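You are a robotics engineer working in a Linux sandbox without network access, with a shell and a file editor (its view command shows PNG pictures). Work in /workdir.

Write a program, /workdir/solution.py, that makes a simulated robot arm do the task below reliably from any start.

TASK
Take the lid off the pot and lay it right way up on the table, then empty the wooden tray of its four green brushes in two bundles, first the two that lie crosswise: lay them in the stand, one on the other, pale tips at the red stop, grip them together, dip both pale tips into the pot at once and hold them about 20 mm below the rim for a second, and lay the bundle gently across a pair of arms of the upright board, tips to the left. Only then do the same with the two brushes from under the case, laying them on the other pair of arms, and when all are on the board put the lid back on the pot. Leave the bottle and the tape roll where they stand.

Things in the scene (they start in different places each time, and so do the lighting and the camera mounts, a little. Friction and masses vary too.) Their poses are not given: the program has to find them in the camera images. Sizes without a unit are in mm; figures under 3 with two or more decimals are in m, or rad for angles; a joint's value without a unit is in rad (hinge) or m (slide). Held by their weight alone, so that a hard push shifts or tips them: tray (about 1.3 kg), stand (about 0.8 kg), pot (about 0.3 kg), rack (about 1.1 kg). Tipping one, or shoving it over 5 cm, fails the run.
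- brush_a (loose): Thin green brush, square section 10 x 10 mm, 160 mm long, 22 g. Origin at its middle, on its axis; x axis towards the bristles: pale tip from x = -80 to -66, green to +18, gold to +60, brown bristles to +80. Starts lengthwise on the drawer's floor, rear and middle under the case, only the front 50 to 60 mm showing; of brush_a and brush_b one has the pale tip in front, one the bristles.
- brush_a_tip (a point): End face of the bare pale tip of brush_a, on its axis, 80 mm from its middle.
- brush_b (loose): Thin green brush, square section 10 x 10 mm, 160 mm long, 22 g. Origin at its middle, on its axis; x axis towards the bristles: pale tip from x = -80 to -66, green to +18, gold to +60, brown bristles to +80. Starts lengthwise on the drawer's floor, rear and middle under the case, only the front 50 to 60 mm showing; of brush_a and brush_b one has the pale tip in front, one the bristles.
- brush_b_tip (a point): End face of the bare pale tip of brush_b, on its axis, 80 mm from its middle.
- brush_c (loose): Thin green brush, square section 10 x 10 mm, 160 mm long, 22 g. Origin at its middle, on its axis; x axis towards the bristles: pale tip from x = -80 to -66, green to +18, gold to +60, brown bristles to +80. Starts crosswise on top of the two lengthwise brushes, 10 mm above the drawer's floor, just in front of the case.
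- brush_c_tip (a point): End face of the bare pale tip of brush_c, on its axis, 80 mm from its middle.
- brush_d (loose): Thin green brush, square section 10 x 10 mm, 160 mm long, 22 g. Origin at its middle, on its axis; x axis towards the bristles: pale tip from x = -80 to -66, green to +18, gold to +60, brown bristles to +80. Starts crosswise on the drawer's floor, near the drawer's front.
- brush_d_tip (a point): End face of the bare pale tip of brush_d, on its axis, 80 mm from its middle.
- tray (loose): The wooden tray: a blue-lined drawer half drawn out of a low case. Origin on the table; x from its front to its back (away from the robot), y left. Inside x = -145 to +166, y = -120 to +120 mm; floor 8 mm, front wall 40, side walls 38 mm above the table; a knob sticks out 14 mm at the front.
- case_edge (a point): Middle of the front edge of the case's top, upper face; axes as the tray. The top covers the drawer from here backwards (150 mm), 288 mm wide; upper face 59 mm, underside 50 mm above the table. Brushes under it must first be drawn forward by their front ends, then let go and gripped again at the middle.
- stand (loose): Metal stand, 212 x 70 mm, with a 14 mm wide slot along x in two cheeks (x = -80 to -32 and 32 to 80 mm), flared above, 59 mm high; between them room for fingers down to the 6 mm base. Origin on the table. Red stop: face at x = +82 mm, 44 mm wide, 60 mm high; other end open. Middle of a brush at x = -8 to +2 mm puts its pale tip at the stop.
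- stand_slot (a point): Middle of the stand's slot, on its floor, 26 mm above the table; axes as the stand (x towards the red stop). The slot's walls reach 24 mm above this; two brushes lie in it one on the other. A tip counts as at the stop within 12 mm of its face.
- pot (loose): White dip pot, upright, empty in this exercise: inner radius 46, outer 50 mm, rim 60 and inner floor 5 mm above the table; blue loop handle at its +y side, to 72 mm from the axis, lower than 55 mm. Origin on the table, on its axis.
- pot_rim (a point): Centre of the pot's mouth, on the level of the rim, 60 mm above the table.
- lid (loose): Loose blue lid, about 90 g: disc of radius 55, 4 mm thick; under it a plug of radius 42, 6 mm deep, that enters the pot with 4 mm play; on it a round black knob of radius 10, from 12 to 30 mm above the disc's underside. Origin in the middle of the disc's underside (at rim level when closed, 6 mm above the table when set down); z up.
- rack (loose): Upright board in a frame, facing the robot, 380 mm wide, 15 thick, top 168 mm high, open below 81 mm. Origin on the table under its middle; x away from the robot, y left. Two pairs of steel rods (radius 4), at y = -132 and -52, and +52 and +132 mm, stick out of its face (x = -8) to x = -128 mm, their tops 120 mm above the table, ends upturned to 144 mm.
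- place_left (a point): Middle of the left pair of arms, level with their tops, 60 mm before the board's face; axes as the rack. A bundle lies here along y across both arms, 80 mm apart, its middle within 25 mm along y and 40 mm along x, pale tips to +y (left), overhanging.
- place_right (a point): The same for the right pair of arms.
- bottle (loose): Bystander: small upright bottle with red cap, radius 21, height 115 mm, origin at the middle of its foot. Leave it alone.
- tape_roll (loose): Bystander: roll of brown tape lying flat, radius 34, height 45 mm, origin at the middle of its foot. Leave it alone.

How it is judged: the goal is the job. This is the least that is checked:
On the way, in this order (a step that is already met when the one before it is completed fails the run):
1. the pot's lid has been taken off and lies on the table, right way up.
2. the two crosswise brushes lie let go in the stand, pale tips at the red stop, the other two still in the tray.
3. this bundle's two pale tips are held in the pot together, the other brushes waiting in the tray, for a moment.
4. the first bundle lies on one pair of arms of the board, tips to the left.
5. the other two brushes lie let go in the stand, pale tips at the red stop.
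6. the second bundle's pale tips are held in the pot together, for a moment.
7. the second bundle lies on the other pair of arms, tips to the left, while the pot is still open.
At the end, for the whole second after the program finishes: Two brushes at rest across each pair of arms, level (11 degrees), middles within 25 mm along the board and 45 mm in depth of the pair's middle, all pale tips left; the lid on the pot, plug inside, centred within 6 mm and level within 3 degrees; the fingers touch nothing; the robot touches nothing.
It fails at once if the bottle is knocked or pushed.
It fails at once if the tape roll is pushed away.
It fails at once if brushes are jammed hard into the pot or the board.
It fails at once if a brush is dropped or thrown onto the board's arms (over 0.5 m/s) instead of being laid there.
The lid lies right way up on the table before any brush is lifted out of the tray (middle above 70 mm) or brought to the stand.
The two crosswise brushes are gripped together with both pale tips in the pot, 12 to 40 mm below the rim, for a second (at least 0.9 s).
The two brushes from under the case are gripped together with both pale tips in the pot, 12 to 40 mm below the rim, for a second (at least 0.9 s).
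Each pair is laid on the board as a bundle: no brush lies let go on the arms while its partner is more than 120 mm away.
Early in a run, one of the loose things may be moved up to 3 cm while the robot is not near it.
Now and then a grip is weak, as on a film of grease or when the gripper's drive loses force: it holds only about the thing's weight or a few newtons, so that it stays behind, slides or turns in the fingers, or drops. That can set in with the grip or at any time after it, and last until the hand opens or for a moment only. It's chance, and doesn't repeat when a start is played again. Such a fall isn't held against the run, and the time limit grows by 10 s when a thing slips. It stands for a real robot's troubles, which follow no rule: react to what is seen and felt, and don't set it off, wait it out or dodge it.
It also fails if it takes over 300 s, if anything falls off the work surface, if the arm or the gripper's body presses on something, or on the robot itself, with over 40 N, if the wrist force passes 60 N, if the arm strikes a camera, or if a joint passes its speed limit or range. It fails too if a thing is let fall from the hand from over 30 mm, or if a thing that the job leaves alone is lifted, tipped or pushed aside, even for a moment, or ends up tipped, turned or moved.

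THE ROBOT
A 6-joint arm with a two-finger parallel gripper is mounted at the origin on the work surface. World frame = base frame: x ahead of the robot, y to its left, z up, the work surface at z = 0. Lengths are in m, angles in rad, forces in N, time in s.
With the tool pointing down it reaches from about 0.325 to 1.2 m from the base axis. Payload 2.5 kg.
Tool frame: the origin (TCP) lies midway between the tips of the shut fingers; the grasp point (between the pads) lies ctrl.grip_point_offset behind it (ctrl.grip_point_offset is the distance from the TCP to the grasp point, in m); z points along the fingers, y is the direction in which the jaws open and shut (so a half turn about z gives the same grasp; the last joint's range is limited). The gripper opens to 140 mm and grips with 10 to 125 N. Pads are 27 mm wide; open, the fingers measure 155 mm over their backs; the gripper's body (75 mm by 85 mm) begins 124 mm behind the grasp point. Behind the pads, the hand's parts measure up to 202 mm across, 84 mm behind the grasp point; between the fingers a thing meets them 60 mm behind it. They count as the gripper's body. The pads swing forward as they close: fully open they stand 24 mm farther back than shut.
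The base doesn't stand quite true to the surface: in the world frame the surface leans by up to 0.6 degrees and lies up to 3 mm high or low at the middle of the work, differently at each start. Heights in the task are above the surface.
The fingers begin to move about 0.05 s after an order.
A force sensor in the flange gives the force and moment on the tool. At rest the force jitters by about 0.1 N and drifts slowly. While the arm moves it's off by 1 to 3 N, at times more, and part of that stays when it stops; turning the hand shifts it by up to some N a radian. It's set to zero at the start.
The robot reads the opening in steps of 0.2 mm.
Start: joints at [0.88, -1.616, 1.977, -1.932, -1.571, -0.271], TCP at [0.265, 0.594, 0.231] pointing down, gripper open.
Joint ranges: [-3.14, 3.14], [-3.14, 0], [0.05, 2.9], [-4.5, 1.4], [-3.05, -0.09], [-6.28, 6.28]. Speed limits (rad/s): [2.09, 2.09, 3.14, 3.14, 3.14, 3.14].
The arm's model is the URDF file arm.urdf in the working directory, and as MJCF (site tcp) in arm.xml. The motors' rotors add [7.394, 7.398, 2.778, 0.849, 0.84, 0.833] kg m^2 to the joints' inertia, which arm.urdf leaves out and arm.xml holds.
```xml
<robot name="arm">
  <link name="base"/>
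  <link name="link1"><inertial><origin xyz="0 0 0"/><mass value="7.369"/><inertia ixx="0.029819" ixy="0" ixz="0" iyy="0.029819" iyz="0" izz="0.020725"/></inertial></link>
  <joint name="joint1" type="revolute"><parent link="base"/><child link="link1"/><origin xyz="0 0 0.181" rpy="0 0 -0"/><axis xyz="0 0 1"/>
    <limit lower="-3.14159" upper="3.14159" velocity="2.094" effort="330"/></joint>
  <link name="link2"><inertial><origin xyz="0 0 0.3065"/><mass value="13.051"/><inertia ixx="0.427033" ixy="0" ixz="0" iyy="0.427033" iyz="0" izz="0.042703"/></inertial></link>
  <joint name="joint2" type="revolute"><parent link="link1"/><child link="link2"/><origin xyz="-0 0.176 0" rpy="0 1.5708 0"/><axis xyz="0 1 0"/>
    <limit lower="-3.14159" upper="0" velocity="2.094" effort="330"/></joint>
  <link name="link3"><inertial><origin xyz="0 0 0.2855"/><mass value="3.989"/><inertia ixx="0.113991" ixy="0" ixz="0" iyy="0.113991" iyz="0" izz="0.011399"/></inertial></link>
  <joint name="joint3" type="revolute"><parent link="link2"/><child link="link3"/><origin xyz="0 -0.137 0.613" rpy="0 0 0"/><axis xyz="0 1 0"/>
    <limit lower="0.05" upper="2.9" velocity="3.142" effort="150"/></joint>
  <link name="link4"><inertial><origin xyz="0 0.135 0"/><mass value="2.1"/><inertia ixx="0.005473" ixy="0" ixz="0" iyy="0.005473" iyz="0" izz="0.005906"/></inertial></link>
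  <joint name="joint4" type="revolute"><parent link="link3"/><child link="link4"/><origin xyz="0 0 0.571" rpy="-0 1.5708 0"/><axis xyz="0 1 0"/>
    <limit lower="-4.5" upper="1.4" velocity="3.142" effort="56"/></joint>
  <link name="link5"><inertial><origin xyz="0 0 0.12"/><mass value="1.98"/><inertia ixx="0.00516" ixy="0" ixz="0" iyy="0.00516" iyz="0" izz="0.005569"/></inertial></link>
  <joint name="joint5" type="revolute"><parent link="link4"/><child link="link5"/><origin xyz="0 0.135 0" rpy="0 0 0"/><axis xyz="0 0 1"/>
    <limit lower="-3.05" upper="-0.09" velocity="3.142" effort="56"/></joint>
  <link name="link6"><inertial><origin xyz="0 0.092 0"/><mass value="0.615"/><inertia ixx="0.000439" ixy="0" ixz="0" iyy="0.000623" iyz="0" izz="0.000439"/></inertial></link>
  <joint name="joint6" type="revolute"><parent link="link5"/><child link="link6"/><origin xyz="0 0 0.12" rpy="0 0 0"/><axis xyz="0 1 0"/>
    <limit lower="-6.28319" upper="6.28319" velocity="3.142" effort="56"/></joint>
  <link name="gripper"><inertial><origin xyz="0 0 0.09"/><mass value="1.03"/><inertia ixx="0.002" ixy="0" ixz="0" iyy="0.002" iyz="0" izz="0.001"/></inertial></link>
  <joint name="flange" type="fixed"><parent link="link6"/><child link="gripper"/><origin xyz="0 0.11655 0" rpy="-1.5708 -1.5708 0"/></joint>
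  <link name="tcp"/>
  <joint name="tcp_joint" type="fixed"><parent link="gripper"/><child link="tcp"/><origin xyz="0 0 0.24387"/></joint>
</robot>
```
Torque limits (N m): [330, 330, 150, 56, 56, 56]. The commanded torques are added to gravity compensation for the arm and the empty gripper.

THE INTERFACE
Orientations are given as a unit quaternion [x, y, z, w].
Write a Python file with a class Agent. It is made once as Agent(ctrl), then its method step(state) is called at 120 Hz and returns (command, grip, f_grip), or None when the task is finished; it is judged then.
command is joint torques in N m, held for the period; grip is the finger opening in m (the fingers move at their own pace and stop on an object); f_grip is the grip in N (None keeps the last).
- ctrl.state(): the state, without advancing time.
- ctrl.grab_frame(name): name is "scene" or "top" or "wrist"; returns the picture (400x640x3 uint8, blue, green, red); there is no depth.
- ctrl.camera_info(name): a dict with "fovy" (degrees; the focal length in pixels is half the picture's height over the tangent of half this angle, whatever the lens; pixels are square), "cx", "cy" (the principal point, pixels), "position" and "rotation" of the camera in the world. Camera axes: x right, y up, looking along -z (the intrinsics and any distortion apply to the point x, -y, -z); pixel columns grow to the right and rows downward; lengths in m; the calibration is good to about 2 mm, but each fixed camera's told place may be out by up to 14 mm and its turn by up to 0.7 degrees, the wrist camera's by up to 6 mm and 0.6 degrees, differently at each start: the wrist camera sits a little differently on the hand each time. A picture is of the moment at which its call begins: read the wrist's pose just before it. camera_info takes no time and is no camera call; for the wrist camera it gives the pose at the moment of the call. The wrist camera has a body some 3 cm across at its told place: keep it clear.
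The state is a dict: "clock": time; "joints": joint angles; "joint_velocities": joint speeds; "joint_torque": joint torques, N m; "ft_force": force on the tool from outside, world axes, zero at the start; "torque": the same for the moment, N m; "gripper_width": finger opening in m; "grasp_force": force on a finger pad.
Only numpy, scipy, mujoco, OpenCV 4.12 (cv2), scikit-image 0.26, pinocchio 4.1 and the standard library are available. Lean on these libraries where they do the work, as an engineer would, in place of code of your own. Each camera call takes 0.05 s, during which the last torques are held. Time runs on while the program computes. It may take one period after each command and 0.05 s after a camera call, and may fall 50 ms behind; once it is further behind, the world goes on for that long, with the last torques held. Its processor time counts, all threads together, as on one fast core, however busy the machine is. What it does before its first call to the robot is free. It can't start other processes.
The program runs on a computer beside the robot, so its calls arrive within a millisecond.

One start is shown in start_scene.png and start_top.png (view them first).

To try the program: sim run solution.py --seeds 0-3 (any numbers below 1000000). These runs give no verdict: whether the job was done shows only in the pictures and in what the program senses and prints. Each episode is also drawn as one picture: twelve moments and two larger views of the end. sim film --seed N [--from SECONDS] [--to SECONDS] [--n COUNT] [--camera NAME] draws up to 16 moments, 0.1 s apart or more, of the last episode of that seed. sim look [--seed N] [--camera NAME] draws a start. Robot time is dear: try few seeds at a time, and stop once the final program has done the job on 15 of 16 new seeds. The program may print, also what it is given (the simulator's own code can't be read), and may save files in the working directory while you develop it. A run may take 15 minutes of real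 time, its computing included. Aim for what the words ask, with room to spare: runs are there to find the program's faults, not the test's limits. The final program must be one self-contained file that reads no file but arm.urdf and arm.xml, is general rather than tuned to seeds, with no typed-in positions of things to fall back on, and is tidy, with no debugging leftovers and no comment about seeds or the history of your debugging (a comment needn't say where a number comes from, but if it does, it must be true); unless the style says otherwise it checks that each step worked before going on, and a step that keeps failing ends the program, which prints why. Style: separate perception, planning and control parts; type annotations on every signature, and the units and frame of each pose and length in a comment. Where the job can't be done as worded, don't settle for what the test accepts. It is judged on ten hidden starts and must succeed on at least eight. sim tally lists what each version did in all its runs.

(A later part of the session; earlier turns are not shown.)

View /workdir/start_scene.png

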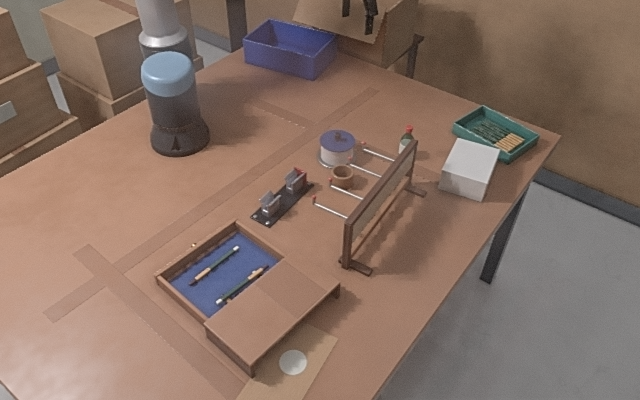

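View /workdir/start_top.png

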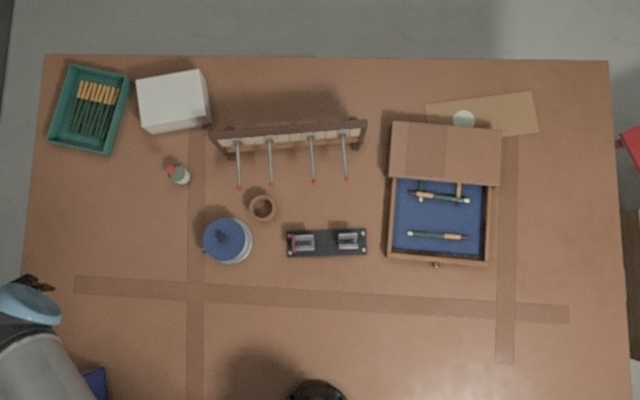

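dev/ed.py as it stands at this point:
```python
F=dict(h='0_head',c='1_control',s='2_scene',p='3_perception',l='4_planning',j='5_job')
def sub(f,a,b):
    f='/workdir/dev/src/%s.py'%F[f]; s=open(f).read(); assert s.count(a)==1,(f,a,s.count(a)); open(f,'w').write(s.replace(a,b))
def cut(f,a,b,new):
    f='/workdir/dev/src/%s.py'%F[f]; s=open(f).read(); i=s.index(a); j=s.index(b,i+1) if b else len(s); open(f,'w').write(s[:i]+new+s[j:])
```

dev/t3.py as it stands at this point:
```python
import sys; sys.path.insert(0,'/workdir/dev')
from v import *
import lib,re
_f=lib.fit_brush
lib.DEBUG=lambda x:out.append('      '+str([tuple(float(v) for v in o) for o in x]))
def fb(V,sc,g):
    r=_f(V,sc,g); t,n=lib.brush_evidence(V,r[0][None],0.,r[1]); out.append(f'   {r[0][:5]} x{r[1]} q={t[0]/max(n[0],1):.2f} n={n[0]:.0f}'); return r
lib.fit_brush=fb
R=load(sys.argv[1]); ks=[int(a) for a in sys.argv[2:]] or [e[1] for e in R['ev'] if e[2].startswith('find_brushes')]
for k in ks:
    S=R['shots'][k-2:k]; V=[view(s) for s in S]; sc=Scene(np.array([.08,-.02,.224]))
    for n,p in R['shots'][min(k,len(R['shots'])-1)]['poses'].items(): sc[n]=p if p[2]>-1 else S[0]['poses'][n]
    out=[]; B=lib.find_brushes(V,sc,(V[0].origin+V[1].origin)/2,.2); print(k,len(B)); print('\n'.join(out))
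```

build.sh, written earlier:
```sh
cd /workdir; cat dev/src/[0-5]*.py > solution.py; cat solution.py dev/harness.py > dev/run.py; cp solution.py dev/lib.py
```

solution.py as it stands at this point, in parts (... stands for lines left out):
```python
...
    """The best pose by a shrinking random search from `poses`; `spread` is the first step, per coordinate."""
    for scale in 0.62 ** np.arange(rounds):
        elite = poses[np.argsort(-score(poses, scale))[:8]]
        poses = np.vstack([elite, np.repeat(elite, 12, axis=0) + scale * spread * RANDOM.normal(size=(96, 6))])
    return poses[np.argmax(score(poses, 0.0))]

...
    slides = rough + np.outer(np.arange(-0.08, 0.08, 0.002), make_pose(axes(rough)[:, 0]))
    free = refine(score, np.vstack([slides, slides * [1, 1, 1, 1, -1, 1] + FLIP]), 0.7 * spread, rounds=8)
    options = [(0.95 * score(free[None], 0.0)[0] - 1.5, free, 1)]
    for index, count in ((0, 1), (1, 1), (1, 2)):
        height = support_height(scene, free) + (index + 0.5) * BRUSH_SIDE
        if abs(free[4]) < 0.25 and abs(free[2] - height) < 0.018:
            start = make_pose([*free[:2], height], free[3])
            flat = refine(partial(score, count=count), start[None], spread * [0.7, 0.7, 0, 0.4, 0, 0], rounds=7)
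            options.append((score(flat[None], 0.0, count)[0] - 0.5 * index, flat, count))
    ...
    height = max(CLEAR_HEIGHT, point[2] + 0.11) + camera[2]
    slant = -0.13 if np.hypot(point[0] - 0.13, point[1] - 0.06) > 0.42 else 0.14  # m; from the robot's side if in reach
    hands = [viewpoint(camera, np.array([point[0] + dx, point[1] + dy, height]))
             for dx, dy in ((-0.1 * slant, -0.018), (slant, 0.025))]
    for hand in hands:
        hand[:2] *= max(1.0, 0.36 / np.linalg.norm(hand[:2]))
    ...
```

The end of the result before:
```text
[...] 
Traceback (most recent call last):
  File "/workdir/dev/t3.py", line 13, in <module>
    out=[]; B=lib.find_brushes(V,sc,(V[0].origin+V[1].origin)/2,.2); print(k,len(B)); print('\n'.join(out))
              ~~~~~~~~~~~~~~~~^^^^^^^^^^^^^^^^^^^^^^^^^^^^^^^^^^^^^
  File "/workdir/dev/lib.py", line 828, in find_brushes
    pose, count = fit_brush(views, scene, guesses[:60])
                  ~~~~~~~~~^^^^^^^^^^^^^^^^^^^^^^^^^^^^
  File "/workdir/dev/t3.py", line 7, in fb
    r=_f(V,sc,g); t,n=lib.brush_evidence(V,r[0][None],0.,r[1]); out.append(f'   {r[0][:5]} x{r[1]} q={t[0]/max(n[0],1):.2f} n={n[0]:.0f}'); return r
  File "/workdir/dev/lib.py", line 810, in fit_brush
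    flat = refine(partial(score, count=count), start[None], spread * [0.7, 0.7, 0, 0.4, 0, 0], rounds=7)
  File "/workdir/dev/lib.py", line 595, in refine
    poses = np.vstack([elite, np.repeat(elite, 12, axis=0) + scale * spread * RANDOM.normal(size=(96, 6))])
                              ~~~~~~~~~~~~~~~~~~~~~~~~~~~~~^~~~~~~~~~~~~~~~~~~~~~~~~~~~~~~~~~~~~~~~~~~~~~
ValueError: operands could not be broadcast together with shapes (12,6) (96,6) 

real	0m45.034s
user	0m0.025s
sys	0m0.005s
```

```bash
cd /workdir; python3 - <<'EOF'
import sys; sys.path.insert(0,'dev')
from ed import *
sub('p','''        poses = np.vstack([elite, np.repeat(elite, 12, axis=0) + scale * spread * RANDOM.normal(size=(96, 6))])''','''        poses = np.vstack([elite, np.resize(elite, (96, 6)) + scale * spread * RANDOM.normal(size=(96, 6))])''')
EOF
sh dev/build.sh; wc -l dev/src/*; OPENBLAS_NUM_THREADS=1 python3 dev/t3.py 49834 14 16
```

```text
  113 dev/src/0_head.py
  232 dev/src/1_control.py
  178 dev/src/2_scene.py
  346 dev/src/3_perception.py
  168 dev/src/4_planning.py
  458 dev/src/5_job.py
 1495 total
14 0
      [(4.0, -0.0354, 1.0)]
   [ 0.4156  0.2744 -0.0354 -1.8508  0.508 ] x1 q=0.56 n=16
16 4
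      [(85.1, 0.0126, 1.0), (91.1, 0.013, 1.0), (65.3, 0.023, 1.0), (65.2, 0.023, 2.0)]
   [ 0.4562 -0.2983  0.013  -1.3999  0.    ] x1 q=0.82 n=146
      [(83.0, 0.0224, 1.0), (75.3, 0.013, 1.0), (88.1, 0.023, 1.0), (70.7, 0.023, 2.0)]
   [ 0.5575 -0.2811  0.023   1.6432  0.    ] x1 q=0.81 n=146
      [(29.4, -0.0037, 1.0), (30.4, 0.013, 1.0)]
   [ 0.6127 -0.2329  0.013   0.098   0.    ] x1 q=0.85 n=47
      [(19.1, 0.0074, 1.0), (20.5, 0.013, 1.0), (16.1, 0.023, 1.0), (16.0, 0.023, 2.0)]
   [ 0.6251 -0.3159  0.013  -3.0447  0.    ] x1 q=0.65 n=45
```

```bash
cd /workdir; python3 - <<'EOF'
import sys; sys.path.insert(0,'dev')
from ed import *
sub('p','''abs(free[2] - height) < 0.018:
            start = make_pose([*free[:2], height], free[3])''','''abs(free[2] - height) < 0.03:
            start = make_pose(free[:3] + ray * (height - free[2]) / ray[2], free[3])
            start[2] = height''')
sub('p','''    for index, count in ((0, 1)''','''    ray = free[:3] - np.mean([view.origin for view in views], axis=0)
    for index, count in ((0, 1)''')
sub('p','''
            start[2] = height''','')
sub('l','(slant, 0.025)','(slant, 0.045)')
EOF
sh dev/build.sh; OPENBLAS_NUM_THREADS=1 python3 dev/t3.py 49834 16 && time sim run dev/run.py --seeds 1; tail -n +27 dev/d/r_49834.txt
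```

```text
16 4
      [(85.0, 0.0129, 1.0), (91.0, 0.013, 1.0), (65.3, 0.023, 1.0), (65.2, 0.023, 2.0)]
   [ 0.4562 -0.2983  0.013  -1.4006  0.    ] x1 q=0.82 n=146
      [(82.9, 0.0215, 1.0), (75.3, 0.013, 1.0), (88.1, 0.023, 1.0), (70.7, 0.023, 2.0)]
   [ 0.5575 -0.2811  0.023   1.6433  0.    ] x1 q=0.81 n=146
      [(29.7, -0.0043, 1.0), (30.4, 0.013, 1.0), (23.4, 0.023, 1.0), (21.5, 0.023, 2.0)]
   [ 0.6126 -0.2329  0.013   0.0956  0.    ] x1 q=0.85 n=47
      [(19.7, 0.002, 1.0), (20.3, 0.013, 1.0), (17.0, 0.023, 1.0), (16.0, 0.023, 2.0)]
   [ 0.6251 -0.3162  0.013  -3.0519  0.    ] x1 q=0.65 n=45
seed 1: stopped at 290.88 s: the program stopped with an error, or used up its computing time (290.88 s, 19.68 s of it while the program computed)
  peaks (forces smoothed over 0.04 s; joint_speed as a share of its limit): {'wrist_N': 18.96, 'joint_speed': 0.8}
  printed:
    Traceback (most recent call last):
      File "/workdir/dev/run.py", line 1556, in step
        if st['clock'] > 290: s.save()
                              ~~~~~~^^
      File "/workdir/dev/run.py", line 1545, in save
        pickle.dump(REC, open(f'dev/d/r_{s.id}.pkl', 'wb'))
        ~~~~~~~~~~~^^^^^^^^^^^^^^^^^^^^^^^^^^^^^^^^^^^^^^^^
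    OSError: [Errno 27] File too large
    66.1 s: trying to dip a bundle and lay it on the board: there is no room to dip the bundle
    204.2 s: trying to lay two brushes in the stand: the brushes do not stay in the stand
    214.7 s: trying to dip a bundle and lay it on the board: there is no room to dip the bundle
    276.2 s: trying to dip a bundle and lay it on the board: there is no room to dip the bundle
seed 1 drawn, picture: /workdir/pics/film_11_1.png
1 run
26.68 [12] >> process_bundle
28.23 [14] fit_outline stand [0.4359 0.2338 0.     1.757  0.     0.    ] q=0.70 cpu 0.05
28.39 [14] fit_brush [ 0.4104  0.2654 -0.0165  4.2412  0.8737  0.    ] x1 [ 6.8732 17.    ][(1.8, -0.0165, 1.0)] cpu 0.03
28.39 [14] find_brushes 0 cpu 0.19
28.59 [14] >> add_brush
31.45 [16] fit_outline tray [ 0.5462 -0.2763  0.      0.1083  0.      0.    ] q=0.43 cpu 0.07
31.61 [16] fit_brush [ 0.4561 -0.2983  0.013  -1.4019  0.      0.    ] x1 [120.1565 146.    ][(85.0, 0.0126, 1.0), (91.0, 0.013, 1.0), (67.4, 0.023, 1.0), (67.0, 0.023, 2.0)] cpu 0.10
31.61 [16] fit_brush [ 0.5576 -0.2809  0.023   1.6441  0.      0.    ] x1 [119.0768 146.    ][(84.1, 0.0226, 1.0), (76.1, 0.013, 1.0), (89.4, 0.023, 1.0), (71.9, 0.023, 2.0)] cpu 0.10
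31.61 [16] fit_brush [ 0.6128 -0.2332  0.013   0.0908  0.      0.    ] x1 [39.6513 47.    ][(28.3, 0.007, 1.0), (30.3, 0.013, 1.0), (26.3, 0.023, 1.0), (25.5, 0.023, 2.0)] cpu 0.10
31.61 [16] fit_brush [ 0.6264 -0.3179  0.002  -3.0893 -0.188   0.    ] x1 [32.1663 41.    ][(21.3, 0.002, 1.0), (20.3, 0.013, 1.0), (16.4, 0.023, 1.0), (15.4, 0.023, 2.0)] cpu 0.12
31.61 [16] find_brushes 3 cpu 0.73
32.16 [16] plan_grasp (array([ 0.5576, -0.2809,  0.02  , -1.4975,  0.    ,  0.    ]), 0.024, np.float64(-5.551115123125783e-17), 1) cpu 0.01
36.23 [16] creep False [ 0.5576 -0.2809  0.02   -1.4975  0.      0.    ] w=24.0
36.51 [16] grip None [ 0.5576 -0.2809  0.02   -1.4975  0.      0.    ] w=7.1
36.96 [16] >> lay_in_stand
40.88 [17] find_held_brush [-0.0012  0.      0.      0.      0.0004  0.    ] q=0.92 cpu 0.04
42.43 [17] creep False [0.4364 0.2306 0.03   1.757  0.     0.    ] w=7.1
42.77 [17] creep True [0.4364 0.2306 0.0293 1.757  0.     0.    ] w=7.1
45.04 [19] fit_outline stand [0.4357 0.2339 0.     1.7591 0.     0.    ] q=0.71 cpu 0.05
45.20 [19] fit_brush [ 0.4367  0.2318  0.0326 -1.3733 -0.1347  0.    ] x1 [57.2805 84.    ][(37.0, 0.0326, 1.0), (34.7, 0.031, 1.0), (29.6, 0.041, 1.0), (26.2, 0.041, 2.0)] cpu 0.12
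45.20 [19] fit_brush [ 0.4365  0.2364  0.037  -1.5067  0.0869  0.    ] x1 [ 7.5382 15.    ][(2.8, 0.037, 1.0), (-0.4, 0.015, 1.0), (-1.2, 0.015, 2.0)] cpu 0.09
45.20 [19] find_brushes 0 cpu 0.43
45.52 [19] >> add_brush
48.38 [21] fit_outline tray [ 0.5465 -0.2764  0.      0.1082  0.      0.    ] q=0.43 cpu 0.04
48.54 [21] fit_brush [ 0.4561 -0.2983  0.013  -1.4001  0.      0.    ] x1 [119.7948 146.    ][(84.6, 0.0127, 1.0), (90.6, 0.013, 1.0), (66.5, 0.023, 1.0), (66.0, 0.023, 2.0)] cpu 0.15
48.54 [21] fit_brush [ 0.613  -0.2327  0.013   0.0985  0.      0.    ] x1 [59.9308 70.    ][(43.5, 0.0081, 1.0), (45.9, 0.013, 1.0), (36.8, 0.023, 1.0), (36.2, 0.023, 2.0)] cpu 0.12
48.54 [21] fit_brush [ 0.6216 -0.3152  0.013  -3.0184  0.      0.    ] x1 [42.0483 60.    ][(27.1, 0.0137, 1.0), (30.0, 0.013, 1.0), (25.0, 0.023, 1.0), (24.0, 0.023, 2.0)] cpu 0.06
48.54 [21] fit_brush [ 0.4554 -0.296   0.013  -1.3965  0.      0.    ] x1 [0. 0.][(-1.5, 0.0166, 1.0), (0.0, 0.013, 1.0), (-0.5, 0.023, 1.0), (-0.5, 0.023, 2.0)] cpu 0.09
48.54 [21] find_brushes 3 cpu 0.76
49.05 [21] plan_grasp (array([ 0.4561, -0.2983,  0.01  ,  1.7415,  0.    ,  0.    ]), 0.024, np.float64(-5.551115123125783e-17), 1) cpu 0.01
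51.17 [21] creep False [ 0.4561 -0.2983  0.01    1.7415  0.      0.    ] w=24.0
51.45 [21] grip None [ 0.4561 -0.2983  0.01    1.7415  0.      0.    ] w=7.1
51.92 [21] >> lay_in_stand
54.62 [22] find_held_brush [-0.0012  0.      0.      0.      0.0178 -0.    ] q=0.79 cpu 0.03
55.48 [22] creep True [0.4363 0.2307 0.0391 1.7591 0.     0.    ] w=7.1
57.70 [24] fit_outline stand [0.4359 0.234  0.     1.7579 0.     0.    ] q=0.70 cpu 0.05
57.86 [24] fit_brush [ 0.4363  0.2309  0.041  -1.3758  0.      0.    ] x1 [ 76.9042 101.    ][(53.5, 0.0472, 1.0), (42.6, 0.031, 1.0), (56.2, 0.041, 1.0), (51.3, 0.041, 2.0)] cpu 0.10
57.86 [24] fit_brush [ 0.4323  0.2505  0.0504 -1.2887 -0.0848  0.    ] x1 [ 6.5371 16.    ][(1.7, 0.0504, 1.0)] cpu 0.04
57.86 [24] find_brushes 1 cpu 0.36
59.81 [26] fit_outline rack [0.7216 0.1041 0.     0.0841 0.     0.    ] q=0.83 cpu 0.03
59.81 [26] fit_outline tape [0.5336 0.1483 0.     0.     0.     0.    ] q=0.43 cpu 0.01
61.47 [28] fit_outline pot [ 0.4257 -0.0008  0.      0.      0.      0.    ] q=0.56 cpu 0.04
64.17 [28] creep False [0.4365 0.2309 0.022  1.7579 0.     0.    ] w=24.0
64.44 [28] grip None [0.4365 0.2309 0.022  1.7579 0.     0.    ] w=8.2
65.78 [28] weigh 0.04346274812570761 [0.4365 0.2309 0.085  1.7579 0.     0.    ] w=8.2
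66.09 [29] find_held_brush [-0.0011  0.     -0.0001  0.     -0.12    0.    ] q=0.87 cpu 0.02
66.09 [29] !!! 66.1 s: trying to dip a bundle and lay it on the board: there is no room to dip the bundle
66.09 [29] >> clear_hand
66.09 [29] >> set_aside
66.09 [29] free_spot [0.3512 0.4426 0.    ] cpu 0.08
68.89 [29] creep True [0.3512 0.4415 0.0004 1.5708 0.     0.    ] w=8.2
69.37 [29] >> process_bundle
71.72 [31] fit_outline stand [0.4359 0.2341 0.     1.7583 0.     0.    ] q=0.70 cpu 0.05
71.88 [31] fit_brush [ 0.3522  0.4298  0.0094 -1.4309 -0.3943  0.    ] x1 [ 6.3424 14.    ][(1.9, 0.0094, 1.0)] cpu 0.04
71.88 [31] find_brushes 0 cpu 0.21
72.12 [31] >> add_brush
74.12 [33] fit_brush [ 0.3509  0.4411  0.015  -1.5673  0.      0.    ] x1 [113.9472 146.    ][(79.3, 0.015, 1.0), (70.0, 0.005, 1.0), (84.2, 0.015, 1.0), (76.9, 0.015, 2.0)] cpu 0.10
74.12 [33] fit_brush [0.3554 0.4406 0.005  1.5651 0.     0.    ] x1 [0.2169 1.    ][(-1.5, 0.0234, 1.0), (0.0, 0.005, 1.0), (-0.5, 0.015, 1.0), (-0.5, 0.015, 2.0)] cpu 0.07
74.12 [33] find_brushes 1 cpu 0.36
74.42 [33] plan_grasp (array([0.3509, 0.4411, 0.012 , 1.5743, 0.    , 0.    ]), 0.024, np.float64(-5.551115123125783e-17), 1) cpu 0.01
76.64 [33] creep False [0.3509 0.4411 0.012  1.5743 0.     0.    ] w=24.0
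76.92 [33] grip None [0.3509 0.4411 0.012  1.5743 0.     0.    ] w=7.3
77.40 [33] >> lay_in_stand
79.09 [34] find_held_brush [-0.0011 -0.      0.      0.      0.005   0.    ] q=0.92 cpu 0.03
80.64 [34] creep False [0.4364 0.2311 0.03   1.7583 0.     0.    ] w=7.3
81.41 [34] creep True [0.4364 0.2311 0.0276 1.7583 0.     0.    ] w=7.3
83.68 [36] fit_outline stand [0.4358 0.2343 0.     1.7579 0.     0.    ] q=0.71 cpu 0.05
83.84 [36] fit_brush [ 0.436   0.2313  0.0304 -1.3839 -0.1011  0.    ] x1 [58.4382 84.    ][(38.1, 0.0304, 1.0), (35.5, 0.031, 1.0), (32.2, 0.041, 1.0), (28.2, 0.041, 2.0)] cpu 0.10
83.84 [36] fit_brush [0.3491 0.4627 0.005  1.5765 0.     0.    ] x1 [ 5.1057 10.    ][(1.5, 0.0252, 1.0), (3.1, 0.005, 1.0), (2.5, 0.015, 1.0), (1.9, 0.015, 2.0)] cpu 0.11
83.84 [36] find_brushes 0 cpu 0.42
84.17 [36] >> add_brush
85.46 [38] fit_brush [ 0.4364  0.2313  0.032  -1.4088 -0.0689  0.    ] x1 [58.3499 84.    ][(38.0, 0.032, 1.0), (36.7, 0.031, 1.0), (32.6, 0.041, 1.0), (28.3, 0.041, 2.0)] cpu 0.10
85.46 [38] fit_brush [ 0.3618  0.4408  0.015  -1.642   0.      0.    ] x1 [ 4.044 11.   ][(1.1, 0.0369, 1.0), (1.3, 0.015, 1.0), (0.4, 0.015, 2.0)] cpu 0.08
85.46 [38] find_brushes 1 cpu 0.41
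85.79 [38] plan_grasp None cpu 5.81
90.62 [38] >> nudge
90.62 [38] plan_nudge (array([ 0.4314,  0.2309,  0.037 ,  1.7328,  0.0689, -0.    ]), array([-0.0217, -0.0035, -0.    ])) cpu 0.02
92.34 [38] creep False [ 0.4314  0.2309  0.039   1.7328  0.0689 -0.    ] w=0.0
93.09 [38] creep True [ 0.4314  0.2309  0.0366  1.7328  0.0689 -0.    ] w=-0.0
94.79 [38] creep False [ 0.4097  0.2273  0.0361  1.7328  0.0689 -0.    ] w=0.0
97.18 [40] fit_brush [ 0.4342  0.2315  0.0305 -1.3899 -0.1492  0.    ] x1 [56.2675 84.    ][(36.0, 0.0305, 1.0), (34.0, 0.031, 1.0), (29.0, 0.041, 1.0), (23.3, 0.041, 2.0)] cpu 0.06
97.18 [40] fit_brush [0.3433 0.4624 0.005  1.6498 0.     0.    ] x1 [5.5234 9.    ][(2.3, 0.0109, 1.0), (3.7, 0.005, 1.0), (3.1, 0.015, 1.0), (2.2, 0.015, 2.0)] cpu 0.07
97.18 [40] find_brushes 0 cpu 0.28
100.33 [42] fit_outline tray [ 0.5466 -0.2762  0.      0.1116  0.      0.    ] q=0.43 cpu 0.04
100.49 [42] fit_brush [ 0.613  -0.233   0.013   0.0928  0.      0.    ] x1 [59.8661 70.    ][(43.6, 0.0081, 1.0), (45.9, 0.013, 1.0), (36.8, 0.023, 1.0), (36.0, 0.023, 2.0)] cpu 0.10
100.49 [42] fit_brush [ 0.6216 -0.315   0.013  -3.0187  0.      0.    ] x1 [41.4341 60.    ][(26.5, 0.0127, 1.0), (29.4, 0.013, 1.0), (24.3, 0.023, 1.0), (22.7, 0.023, 2.0)] cpu 0.10
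100.49 [42] fit_brush [ 0.6683 -0.2267  0.013   0.1026  0.      0.    ] x1 [0. 0.][(-1.5, 0.013, 1.0), (0.0, 0.013, 1.0), (-0.5, 0.023, 1.0), (-0.5, 0.023, 2.0)] cpu 0.09
100.49 [42] find_brushes 2 cpu 0.54
103.17 [44] find_brushes 0 cpu 0.04
105.11 [46] fit_brush [ 0.5998 -0.2357  0.009  -0.0167  0.3846  0.    ] x1 [33.063 41.   ][(22.1, 0.009, 1.0)] cpu 0.04
105.11 [46] fit_brush [ 0.6025 -0.235   0.0043  0.0112  0.2812  0.    ] x1 [0. 0.][(-1.5, 0.0043, 1.0)] cpu 0.04
105.11 [46] find_brushes 0 cpu 0.23
107.42 [48] fit_outline tape [0.5355 0.1503 0.     0.     0.     0.    ] q=0.38 cpu 0.02
107.58 [48] fit_brush [ 0.4349  0.2322  0.031  -1.4466  0.      0.    ] x1 [46.5825 73.    ][(31.5, 0.0318, 1.0), (32.0, 0.031, 1.0), (27.0, 0.041, 1.0), (25.6, 0.041, 2.0)] cpu 0.10
107.58 [48] fit_brush [ 0.4333  0.2506  0.031  -1.3949  0.      0.    ] x1 [2.2485 6.    ][(0.4, 0.0156, 1.0), (1.0, 0.031, 1.0), (0.6, 0.041, 1.0), (0.6, 0.041, 2.0)] cpu 0.10
107.58 [48] find_brushes 1 cpu 0.39
108.02 [48] plan_grasp (array([0.4349, 0.2322, 0.028 , 1.695 , 0.    , 0.    ]), 0.024, np.float64(-5.551115123125783e-17), 3) cpu 0.07
110.04 [48] creep False [0.4349 0.2322 0.028  1.695  0.     0.    ] w=24.0
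110.33 [48] grip None [0.4349 0.2322 0.028  1.695  0.     0.    ] w=7.1
111.41 [48] >> set_aside
111.41 [48] free_spot [0.4105 0.458  0.    ] cpu 0.06
114.42 [48] creep False [0.4105 0.458  0.004  1.5708 0.     0.    ] w=7.1
114.92 [48] creep True [0.4105 0.458  0.0026 1.5708 0.     0.    ] w=7.1
117.42 [50] fit_brush [ 0.4108  0.4569  0.005  -1.5855  0.      0.    ] x1 [112.8458 146.    ][(78.1, 0.0059, 1.0), (83.6, 0.005, 1.0), (62.2, 0.015, 1.0), (58.5, 0.015, 2.0)] cpu 0.09
117.42 [50] fit_brush [ 0.3526  0.4415  0.005  -1.5652  0.      0.    ] x1 [106.7594 146.    ][(72.3, 0.0055, 1.0), (77.6, 0.005, 1.0), (56.0, 0.015, 1.0), (55.6, 0.015, 2.0)] cpu 0.08
117.42 [50] fit_brush [ 0.3535  0.4378  0.005  -1.5694  0.      0.    ] x1 [0. 0.][(-1.5, 0.015, 1.0), (0.0, 0.005, 1.0), (-0.5, 0.015, 1.0), (-0.5, 0.015, 2.0)] cpu 0.10
117.42 [50] find_brushes 2 cpu 0.48
117.79 [50] plan_grasp (array([0.4108, 0.4569, 0.002 , 1.5561, 0.    , 0.    ]), 0.024, np.float64(-5.551115123125783e-17), 1) cpu 0.01
120.03 [50] creep False [0.4108 0.4569 0.002  1.5561 0.     0.    ] w=24.0
120.31 [50] grip None [0.4108 0.4569 0.002  1.5561 0.     0.    ] w=7.3
120.81 [50] >> lay_in_stand
121.94 [51] find_held_brush [-0.001   0.      0.      0.      0.0051  0.    ] q=0.92 cpu 0.03
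123.49 [51] creep False [0.4364 0.2313 0.03   1.7579 0.     0.    ] w=7.3
123.87 [51] creep True [0.4364 0.2313 0.0291 1.7579 0.     0.    ] w=7.3
126.13 [53] fit_outline stand [0.4369 0.2345 0.     1.7494 0.     0.    ] q=0.70 cpu 0.05
126.29 [53] fit_brush [ 0.4359  0.2312  0.0301 -1.4041 -0.1227  0.    ] x1 [56.7466 83.    ][(36.6, 0.0301, 1.0), (36.0, 0.031, 1.0), (27.7, 0.041, 1.0), (23.7, 0.041, 2.0)] cpu 0.08
126.29 [53] fit_brush [ 0.4356  0.2503  0.031  -1.3507  0.      0.    ] x1 [ 4.464 14.   ][(1.4, 0.0123, 1.0), (1.7, 0.031, 1.0), (0.6, 0.041, 1.0), (-0.1, 0.041, 2.0)] cpu 0.10
126.29 [53] find_brushes 0 cpu 0.42
126.61 [53] >> add_brush
129.47 [55] fit_outline tray [ 0.5466 -0.2763  0.      0.1112  0.      0.    ] q=0.43 cpu 0.04
129.62 [55] fit_brush [ 0.6085 -0.2328 -0.0036  0.1048  0.2774  0.    ] x1 [63.494 75.   ][(44.6, -0.0036, 1.0)] cpu 0.04
129.62 [55] fit_brush [ 0.6215 -0.3155  0.013  -3.0273  0.      0.    ] x1 [41.6429 60.    ][(26.8, 0.0118, 1.0), (29.6, 0.013, 1.0), (24.7, 0.023, 1.0), (23.3, 0.023, 2.0)] cpu 0.10
129.62 [55] fit_brush [ 0.683  -0.2244  0.013  -3.0413  0.      0.    ] x1 [0. 0.][(-1.5, 0.013, 1.0), (0.0, 0.013, 1.0), (-0.5, 0.023, 1.0), (-0.5, 0.023, 2.0)] cpu 0.10
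129.62 [55] find_brushes 1 cpu 0.51
132.32 [57] find_brushes 0 cpu 0.04
134.25 [59] fit_brush [ 0.6039 -0.2376  0.0009 -0.0102  0.3548  0.    ] x1 [33.1947 41.    ][(22.2, 0.0009, 1.0)] cpu 0.04
134.25 [59] fit_brush [ 0.6772 -0.2273  0.013  -3.0283  0.      0.    ] x1 [0.2616 1.    ][(-1.4, 0.0157, 1.0), (0.1, 0.013, 1.0), (-0.3, 0.023, 1.0), (-0.3, 0.023, 2.0)] cpu 0.12
134.25 [59] find_brushes 0 cpu 0.33
136.59 [61] fit_outline tape [0.5355 0.1504 0.     0.     0.     0.    ] q=0.38 cpu 0.03
136.75 [61] fit_brush [ 0.4359  0.2301  0.031  -1.385  -0.0916  0.    ] x1 [51.4032 79.    ][(32.3, 0.031, 1.0), (32.2, 0.031, 1.0), (28.3, 0.041, 1.0), (25.7, 0.041, 2.0)] cpu 0.12
136.75 [61] fit_brush [ 0.4359  0.2362  0.0364 -1.5363  0.1485  0.    ] x1 [5.4418 8.    ][(2.1, 0.0364, 1.0), (0.1, 0.015, 1.0), (-0.5, 0.015, 2.0)] cpu 0.10
136.75 [61] find_brushes 0 cpu 0.41
138.89 [63] fit_brush [0.8179 0.2299 0.005  0.5166 0.     0.    ] x1 [ 5.7654 10.    ][(2.5, 0.0173, 1.0), (3.8, 0.005, 1.0), (3.5, 0.015, 1.0), (3.5, 0.015, 2.0)] cpu 0.08
138.89 [63] find_brushes 0 cpu 0.20
140.90 [65] fit_brush [ 0.616  -0.2334  0.013   0.0976  0.      0.    ] x1 [31.5006 35.    ][(22.1, 0.02, 1.0), (24.5, 0.013, 1.0), (22.1, 0.023, 1.0), (18.3, 0.023, 2.0)] cpu 0.07
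140.90 [65] fit_brush [ 0.7514  0.0126 -0.0066  1.4387  0.4335  0.    ] x1 [ 8.7135 30.    ][(1.1, -0.0066, 1.0)] cpu 0.03
< truncated lines 163-228 >
...  0.    ] x1 [11.7193 25.    ][(5.1, 0.0095, 1.0), (6.7, 0.005, 1.0), (6.1, 0.015, 1.0), (2.9, 0.015, 2.0)] cpu 0.12
186.07 [94] find_brushes 0 cpu 0.30
188.16 [96] fit_brush [ 0.6159 -0.2326  0.013   0.1085  0.      0.    ] x1 [31.5265 35.    ][(22.1, 0.0167, 1.0), (24.5, 0.013, 1.0), (22.2, 0.023, 1.0), (18.4, 0.023, 2.0)] cpu 0.09
188.16 [96] fit_brush [0.7447 0.0398 0.005  1.7039 0.     0.    ] x1 [ 4.5458 10.    ][(1.0, 0.0007, 1.0), (2.5, 0.005, 1.0), (0.7, 0.015, 1.0), (0.2, 0.015, 2.0)] cpu 0.08
188.16 [96] find_brushes 1 cpu 0.38
190.26 [98] fit_outline tray [ 0.5446 -0.2763  0.      0.113   0.      0.    ] q=0.42 cpu 0.05
190.42 [98] fit_brush [ 0.6128 -0.233   0.013   0.0948  0.      0.    ] x1 [65.8357 76.    ][(48.8, 0.008, 1.0), (50.6, 0.013, 1.0), (43.8, 0.023, 1.0), (43.3, 0.023, 2.0)] cpu 0.11
190.42 [98] fit_brush [ 0.6221 -0.3156  0.013  -3.0347  0.      0.    ] x1 [47.7292 70.    ][(30.9, 0.0145, 1.0), (33.7, 0.013, 1.0), (27.7, 0.023, 1.0), (25.8, 0.023, 2.0)] cpu 0.10
190.42 [98] fit_brush [ 0.6187 -0.233   0.013   0.0875  0.      0.    ] x1 [0. 0.][(-1.5, 0.0054, 1.0), (0.0, 0.013, 1.0), (-0.5, 0.023, 1.0), (-0.5, 0.023, 2.0)] cpu 0.12
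190.42 [98] find_brushes 2 cpu 0.60
193.61 [100] fit_outline tape [0.5354 0.149  0.     0.     0.     0.    ] q=0.45 cpu 0.01
193.77 [100] fit_brush [0.7409 0.0035 0.005  1.6252 0.     0.    ] x1 [2.7391 7.    ][(0.2, 0.0145, 1.0), (1.3, 0.005, 1.0), (1.3, 0.015, 1.0), (-0.6, 0.015, 2.0)] cpu 0.07
193.77 [100] find_brushes 0 cpu 0.19
195.84 [102] fit_outline bottle [0.6109 0.3641 0.     0.     0.     0.    ] q=0.75 cpu 0.01
196.00 [102] fit_brush [ 0.4105  0.4583  0.005  -1.58    0.      0.    ] x1 [52.1139 94.    ][(30.7, 0.0069, 1.0), (33.3, 0.005, 1.0), (28.4, 0.015, 1.0), (19.0, 0.015, 2.0)] cpu 0.08
196.00 [102] fit_brush [ 0.4364  0.2357  0.0403 -1.382   0.2459  0.    ] x1 [48.082 90.   ][(27.1, 0.0403, 1.0), (23.5, 0.031, 1.0), (18.6, 0.041, 1.0), (16.0, 0.041, 2.0)] cpu 0.07
196.00 [102] fit_brush [ 0.4256  0.2577  0.015  -1.1921  0.      0.    ] x1 [ 9.3028 32.    ][(2.3, 0.0256, 1.0), (2.0, 0.005, 1.0), (2.4, 0.015, 1.0), (-1.4, 0.015, 2.0)] cpu 0.10
196.00 [102] find_brushes 1 cpu 0.51
198.19 [104] fit_brush [ 0.411  0.458  0.005 -1.567  0.     0.   ] x1 [110.8181 146.    ][(76.1, 0.006, 1.0), (81.6, 0.005, 1.0), (59.7, 0.015, 1.0), (56.3, 0.015, 2.0)] cpu 0.10
198.19 [104] fit_brush [ 0.4326  0.2434  0.0461 -1.3464  0.1289  0.    ] x1 [29.5576 58.    ][(15.6, 0.0461, 1.0), (13.8, 0.031, 1.0), (11.8, 0.041, 1.0), (11.2, 0.041, 2.0)] cpu 0.10
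198.19 [104] fit_brush [ 0.4159  0.2726  0.0828 -1.4067 -0.0428  0.    ] x1 [ 7.4906 16.    ][(2.6, 0.0828, 1.0)] cpu 0.04
198.19 [104] find_brushes 1 cpu 0.53
198.59 [104] plan_grasp (array([0.411 , 0.458 , 0.002 , 1.5746, 0.    , 0.    ]), 0.024, np.float64(-5.551115123125783e-17), 1) cpu 0.01
200.82 [104] creep False [0.411  0.458  0.002  1.5746 0.     0.    ] w=24.0
201.11 [104] grip None [0.411  0.458  0.002  1.5746 0.     0.    ] w=7.3
201.61 [104] >> lay_in_stand
202.74 [105] find_held_brush [-0.0008 -0.     -0.     -0.     -0.0031  0.    ] q=0.80 cpu 0.02
203.73 [105] creep True [0.4376 0.2305 0.0373 1.7441 0.     0.    ] w=7.3
204.21 [105] !!! 204.2 s: trying to lay two brushes in the stand: the brushes do not stay in the stand
204.21 [105] >> clear_hand
206.28 [107] fit_outline stand [0.437  0.2338 0.     1.7449 0.     0.    ] q=0.71 cpu 0.05
206.43 [107] fit_brush [ 0.4375  0.231   0.041  -1.3907  0.      0.    ] x1 [ 76.2347 101.    ][(53.3, 0.0464, 1.0), (39.3, 0.031, 1.0), (55.5, 0.041, 1.0), (49.5, 0.041, 2.0)] cpu 0.09
206.43 [107] fit_brush [0.43   0.259  0.0333 2.0097 0.395  0.    ] x1 [ 7.8597 22.    ][(1.8, 0.0333, 1.0)] cpu 0.04
206.43 [107] find_brushes 1 cpu 0.33
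208.44 [109] fit_outline rack [0.7211 0.1041 0.     0.0823 0.     0.    ] q=0.83 cpu 0.06
208.44 [109] fit_outline tape [0.5339 0.1483 0.     0.     0.     0.    ] q=0.42 cpu 0.02
210.09 [111] fit_outline pot [ 0.4257 -0.0008  0.      0.      0.      0.    ] q=0.56 cpu 0.04
212.79 [111] creep False [0.4375 0.231  0.022  1.7449 0.     0.    ] w=24.0
213.07 [111] grip None [0.4375 0.231  0.022  1.7449 0.     0.    ] w=8.2
214.41 [111] weigh 0.043978078322451625 [0.4375 0.231  0.085  1.7449 0.     0.    ] w=8.2
214.72 [112] find_held_brush [-0.0007  0.      0.      0.      0.0039  0.    ] q=0.91 cpu 0.02
214.72 [112] !!! 214.7 s: trying to dip a bundle and lay it on the board: there is no room to dip the bundle
214.72 [112] >> clear_hand
214.72 [112] >> set_aside
214.72 [112] free_spot [0.3512 0.4426 0.    ] cpu 0.06
217.51 [112] creep True [0.3512 0.4419 0.0004 1.5708 0.     0.    ] w=8.2
217.98 [112] >> process_bundle
220.34 [114] fit_outline stand [0.4368 0.2339 0.     1.7462 0.     0.    ] q=0.71 cpu 0.04
220.50 [114] fit_brush [ 0.3555  0.4631  0.0208  1.4244 -0.254   0.    ] x1 [5.3582 9.    ][(1.9, 0.0208, 1.0)] cpu 0.05
220.50 [114] find_brushes 0 cpu 0.21
220.72 [114] >> add_brush
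222.56 [116] fit_outline bottle [0.6036 0.3663 0.     0.     0.     0.    ] q=0.61 cpu 0.01
222.72 [116] fit_brush [ 0.3523  0.4412  0.015  -1.5669  0.      0.    ] x2 [109.6417 146.    ][(75.8, 0.0142, 1.0), (70.1, 0.005, 1.0), (79.9, 0.015, 1.0), (79.9, 0.015, 2.0)] cpu 0.12
222.72 [116] fit_brush [0.3532 0.4404 0.005  1.5763 0.     0.    ] x1 [0. 0.][(-1.5, 0.005, 1.0), (0.0, 0.005, 1.0), (-0.5, 0.015, 1.0), (-0.5, 0.015, 2.0)] cpu 0.10
222.72 [116] find_brushes 2 cpu 0.45
223.07 [116] plan_grasp (array([0.3523, 0.4412, 0.012 , 1.5747, 0.    , 0.    ]), 0.024, np.float64(-5.551115123125783e-17), 1) cpu 0.01
225.28 [116] creep False [0.3523 0.4412 0.012  1.5747 0.     0.    ] w=24.0
225.56 [116] grip None [0.3523 0.4412 0.012  1.5747 0.     0.    ] w=7.3
226.03 [116] >> lay_in_stand
227.17 [117] find_held_brush [-0.001  0.     0.     0.     0.001  0.   ] q=0.91 cpu 0.03
228.72 [117] creep False [0.4373 0.231  0.03   1.7462 0.     0.    ] w=7.3
229.48 [117] creep True [0.4373 0.231  0.0276 1.7462 0.     0.    ] w=7.3
231.76 [119] fit_outline stand [0.4369 0.2341 0.     1.7486 0.     0.    ] q=0.71 cpu 0.03
231.92 [119] fit_brush [ 0.4377  0.2315  0.0333 -1.386  -0.1514  0.    ] x1 [56.8966 85.    ][(36.4, 0.0333, 1.0), (32.1, 0.031, 1.0), (30.0, 0.041, 1.0), (25.8, 0.041, 2.0)] cpu 0.13
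231.92 [119] fit_brush [ 0.3515  0.4427  0.005  -1.5723  0.      0.    ] x1 [ 5.9813 14.    ][(1.5, 0.0085, 1.0), (3.2, 0.005, 1.0), (2.6, 0.015, 1.0), (0.9, 0.015, 2.0)] cpu 0.12
231.92 [119] find_brushes 0 cpu 0.52
232.28 [119] >> add_brush
233.57 [121] fit_brush [ 0.4369  0.2312  0.0304 -1.3982 -0.1026  0.    ] x1 [57.369 84.   ][(37.0, 0.0304, 1.0), (34.6, 0.031, 1.0), (31.2, 0.041, 1.0), (27.5, 0.041, 2.0)] cpu 0.11
233.57 [121] fit_brush [0.3475 0.463  0.005  1.5858 0.     0.    ] x1 [5.0074 9.    ][(1.6, 0.0203, 1.0), (3.2, 0.005, 1.0), (2.3, 0.015, 1.0), (1.9, 0.015, 2.0)] cpu 0.11
233.57 [121] find_brushes 0 cpu 0.44
235.22 [123] fit_brush [ 0.4374  0.2313  0.0329 -1.3896 -0.151   0.    ] x1 [58.267 84.   ][(37.9, 0.0329, 1.0), (34.3, 0.031, 1.0), (30.0, 0.041, 1.0), (26.4, 0.041, 2.0)] cpu 0.12
235.22 [123] fit_brush [0.4402 0.2267 0.0284 1.9196 0.3503 0.    ] x1 [ 9.7074 21.    ][(3.7, 0.0284, 1.0)] cpu 0.04
235.22 [123] find_brushes 0 cpu 0.40
238.38 [125] fit_outline tray [ 0.5466 -0.2766  0.      0.1041  0.      0.    ] q=0.44 cpu 0.04
238.54 [125] fit_brush [ 0.6087 -0.2334 -0.0026  0.0952  0.2656  0.    ] x1 [64.9045 78.    ][(45.3, -0.0026, 1.0)] cpu 0.03
238.54 [125] fit_brush [ 0.6216 -0.3152  0.013  -3.0208  0.      0.    ] x1 [42.4389 60.    ][(27.5, 0.0136, 1.0), (30.4, 0.013, 1.0), (24.6, 0.023, 1.0), (23.1, 0.023, 2.0)] cpu 0.08
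238.54 [125] fit_brush [ 0.6058 -0.2345  0.0089  0.0828  0.2734  0.    ] x1 [0. 0.][(-1.5, 0.0089, 1.0)] cpu 0.03
238.54 [125] find_brushes 1 cpu 0.37
241.11 [127] find_brushes 0 cpu 0.06
243.04 [129] fit_brush [ 0.6134 -0.2333  0.013   0.0935  0.      0.    ] x1 [30.3383 35.    ][(20.9, 0.0053, 1.0), (23.3, 0.013, 1.0), (22.3, 0.023, 1.0), (16.9, 0.023, 2.0)] cpu 0.10
243.04 [129] fit_brush [ 0.6332 -0.2303  0.013   0.0925  0.      0.    ] x1 [0. 0.][(-1.5, 0.0136, 1.0), (0.0, 0.013, 1.0), (-0.5, 0.023, 1.0), (-0.5, 0.023, 2.0)] cpu 0.11
243.04 [129] find_brushes 1 cpu 0.37
245.39 [131] fit_outline tape [0.5357 0.1502 0.     0.     0.     0.    ] q=0.38 cpu 0.02
245.55 [131] fit_brush [ 0.4376  0.2306  0.031  -1.3956  0.      0.    ] x1 [45.9841 75.    ][(30.0, 0.0325, 1.0), (31.0, 0.031, 1.0), (26.4, 0.041, 1.0), (24.2, 0.041, 2.0)] cpu 0.08
245.55 [131] fit_brush [ 0.4344  0.2513  0.0109 -1.4283  0.2525  0.    ] x1 [ 4.0338 10.    ][(0.4, 0.0109, 1.0)] cpu 0.04
245.55 [131] find_brushes 1 cpu 0.33
247.62 [133] fit_brush [0.7302 0.1584 0.005  1.6521 0.     0.    ] x1 [ 7.0049 12.    ][(2.8, 0.0179, 1.0), (4.6, 0.005, 1.0), (4.0, 0.015, 1.0), (2.8, 0.015, 2.0)] cpu 0.09
247.62 [133] find_brushes 0 cpu 0.23
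249.62 [135] fit_brush [ 0.6158 -0.2353  0.013   0.0658  0.      0.    ] x1 [31.4976 35.    ][(22.6, 0.0001, 1.0), (24.5, 0.013, 1.0), (21.2, 0.023, 1.0), (17.1, 0.023, 2.0)] cpu 0.09
249.62 [135] fit_brush [0.7415 0.0082 0.015  1.5204 0.     0.    ] x1 [ 4.5184 10.    ][(1.2, 0.0148, 1.0), (1.9, 0.005, 1.0), (2.0, 0.015, 1.0), (0.7, 0.015, 2.0)] cpu 0.08
249.62 [135] find_brushes 1 cpu 0.37
251.74 [137] fit_outline tray [ 0.5444 -0.2762  0.      0.1133  0.      0.    ] q=0.42 cpu 0.05
251.90 [137] fit_brush [ 0.6127 -0.233   0.013   0.0928  0.      0.    ] x1 [65.7464 76.    ][(48.7, 0.0084, 1.0), (50.5, 0.013, 1.0), (42.7, 0.023, 1.0), (42.2, 0.023, 2.0)] cpu 0.06
251.90 [137] fit_brush [ 0.6219 -0.3155  0.013  -3.0304  0.      0.    ] x1 [47.4046 70.    ][(30.6, 0.0142, 1.0), (33.4, 0.013, 1.0), (27.5, 0.023, 1.0), (25.4, 0.023, 2.0)] cpu 0.07
251.90 [137] fit_brush [ 0.6912 -0.2264  0.013  -3.0404  0.      0.    ] x1 [0. 0.][(-1.5, 0.013, 1.0), (0.0, 0.013, 1.0), (-0.5, 0.023, 1.0), (-0.5, 0.023, 2.0)] cpu 0.06
251.90 [137] find_brushes 2 cpu 0.37
254.98 [139] fit_outline tape [0.5356 0.149  0.     0.     0.     0.    ] q=0.46 cpu 0.02
255.14 [139] fit_brush [0.4234 0.2686 0.0064 1.8599 0.4642 0.    ] x1 [37.0352 70.    ][(20.4, 0.0064, 1.0)] cpu 0.04
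255.14 [139] fit_brush [ 0.7214  0.1505  0.0225 -1.486   0.0083  0.    ] x1 [21.3392 84.    ][(2.8, 0.0225, 1.0), (-0.2, 0.005, 1.0), (-0.5, 0.015, 1.0), (-0.9, 0.015, 2.0)] cpu 0.09
255.14 [139] find_brushes 0 cpu 0.40
257.32 [141] fit_outline bottle [0.6109 0.3641 0.     0.     0.     0.    ] q=0.74 cpu 0.01
257.48 [141] fit_brush [ 0.3513  0.4424  0.005  -1.5686  0.      0.    ] x1 [ 58.7183 109.    ][(33.8, 0.0051, 1.0), (36.9, 0.005, 1.0), (29.9, 0.015, 1.0), (12.6, 0.015, 2.0)] cpu 0.11
257.48 [141] fit_brush [ 0.4383  0.2289  0.0224 -1.4123 -0.0456  0.    ] x1 [34.2049 47.    ][(22.1, 0.0224, 1.0), (21.5, 0.031, 1.0), (16.9, 0.041, 1.0), (16.3, 0.041, 2.0)] cpu 0.07
257.48 [141] fit_brush [ 0.4361  0.2432  0.0445 -1.4093  0.141   0.    ] x1 [10.6011 29.    ][(3.1, 0.0445, 1.0), (1.5, 0.031, 1.0), (0.9, 0.041, 1.0), (1.4, 0.041, 2.0)] cpu 0.08
257.48 [141] find_brushes 1 cpu 0.54
259.39 [143] fit_outline bottle [0.6037 0.3663 0.     0.     0.     0.    ] q=0.61 cpu 0.01
259.55 [143] fit_brush [ 0.3524  0.4421  0.005  -1.5716  0.      0.    ] x1 [112.2101 146.    ][(77.4, 0.0056, 1.0), (83.0, 0.005, 1.0), (62.3, 0.015, 1.0), (58.5, 0.015, 2.0)] cpu 0.07
259.55 [143] fit_brush [ 0.4389  0.2327  0.031  -1.3665  0.      0.    ] x1 [32.0678 57.    ][(18.6, 0.026, 1.0), (20.7, 0.031, 1.0), (12.2, 0.041, 1.0), (10.8, 0.041, 2.0)] cpu 0.11
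259.55 [143] fit_brush [ 0.4413  0.2287  0.031  -1.4349  0.      0.    ] x1 [0.3095 1.    ][(-1.0, 0.0414, 1.0), (0.1, 0.031, 1.0), (-0.2, 0.041, 1.0), (-0.1, 0.041, 2.0)] cpu 0.08
259.55 [143] find_brushes 2 cpu 0.52
259.92 [143] plan_grasp (array([0.3524, 0.4421, 0.002 , 1.57  , 0.    , 0.    ]), 0.024, np.float64(-5.551115123125783e-17), 1) cpu 0.01
262.15 [143] creep False [0.3524 0.4421 0.002  1.57   0.     0.    ] w=24.0
262.43 [143] grip None [0.3524 0.4421 0.002  1.57   0.     0.    ] w=7.3
262.93 [143] >> lay_in_stand
264.62 [144] find_held_brush [-0.0017 -0.      0.      0.      0.0279  0.    ] q=0.78 cpu 0.02
265.62 [144] creep True [0.4375 0.2305 0.0373 1.7486 0.     0.    ] w=7.3
267.83 [146] fit_outline stand [0.4372 0.2344 0.     1.7464 0.     0.    ] q=0.70 cpu 0.03
267.99 [146] fit_brush [ 0.4374  0.2309  0.041  -1.3894  0.      0.    ] x1 [76.2735 99.    ][(54.6, 0.0463, 1.0), (41.1, 0.031, 1.0), (56.0, 0.041, 1.0), (50.7, 0.041, 2.0)] cpu 0.06
267.99 [146] fit_brush [ 0.4354  0.2029  0.0329  1.5173 -0.3911  0.    ] x1 [16.1011 25.    ][(9.0, 0.0329, 1.0)] cpu 0.05
267.99 [146] fit_brush [ 0.4329  0.2493  0.0615 -1.3165 -0.1484  0.    ] x1 [10.8874 33.    ][(2.6, 0.0615, 1.0)] cpu 0.04
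267.99 [146] find_brushes 1 cpu 0.35
269.95 [148] fit_outline rack [0.7215 0.1042 0.     0.0838 0.     0.    ] q=0.82 cpu 0.03
269.95 [148] fit_outline tape [0.5337 0.1485 0.     0.     0.     0.    ] q=0.42 cpu 0.01
271.60 [150] fit_outline pot [ 0.4257 -0.0009  0.      0.      0.      0.    ] q=0.56 cpu 0.04
274.30 [150] creep False [0.4378 0.231  0.022  1.7464 0.     0.    ] w=24.0
274.57 [150] grip None [0.4378 0.231  0.022  1.7464 0.     0.    ] w=8.2
275.92 [150] weigh 0.04366349539943592 [0.4378 0.231  0.085  1.7464 0.     0.    ] w=8.2
276.23 [151] find_held_brush [-0.001   0.     -0.      0.     -0.0119  0.    ] q=0.91 cpu 0.02
276.23 [151] !!! 276.2 s: trying to dip a bundle and lay it on the board: there is no room to dip the bundle
276.23 [151] >> clear_hand
276.23 [151] >> set_aside
276.23 [151] free_spot [0.4105 0.458  0.    ] cpu 0.08
279.02 [151] creep True [0.4105 0.4569 0.0005 1.5708 0.     0.    ] w=8.2
279.49 [151] >> process_bundle
281.80 [153] fit_outline stand [0.4371 0.2335 0.     1.7479 0.     0.    ] q=0.70 cpu 0.04
281.96 [153] fit_brush [ 0.4082  0.2709 -0.0261 -1.9916  0.3154  0.    ] x1 [ 8.8059 16.    ][(3.8, -0.0261, 1.0)] cpu 0.04
281.96 [153] find_brushes 0 cpu 0.23
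282.19 [153] >> add_brush
284.12 [155] fit_brush [ 0.4095  0.4563  0.015  -1.5641  0.      0.    ] x1 [113.73 146.  ][(78.9, 0.0146, 1.0), (68.9, 0.005, 1.0), (84.0, 0.015, 1.0), (76.2, 0.015, 2.0)] cpu 0.10
284.12 [155] fit_brush [ 0.4126  0.4601  0.005  -1.5806  0.      0.    ] x1 [0. 0.][(-1.5, 0.015, 1.0), (0.0, 0.005, 1.0), (-0.5, 0.015, 1.0), (-0.5, 0.015, 2.0)] cpu 0.10
284.12 [155] find_brushes 1 cpu 0.42
284.45 [155] plan_grasp (array([0.4095, 0.4563, 0.012 , 1.5775, 0.    , 0.    ]), 0.024, np.float64(-5.551115123125783e-17), 1) cpu 0.01
286.67 [155] creep False [0.4095 0.4563 0.012  1.5775 0.     0.    ] w=24.0
286.95 [155] grip None [0.4095 0.4563 0.012  1.5775 0.     0.    ] w=7.3
287.43 [155] >> lay_in_stand
288.56 [156] find_held_brush [-0.0011 -0.      0.      0.      0.0011 -0.    ] q=0.92 cpu 0.03
290.11 [156] creep False [0.4377 0.2305 0.03   1.7479 0.     0.    ] w=7.3
290.88 [156] creep True [0.4377 0.2305 0.0275 1.7479 0.     0.    ] w=7.3

real	8m26.507s
user	0m0.051s
sys	0m0.005s
```

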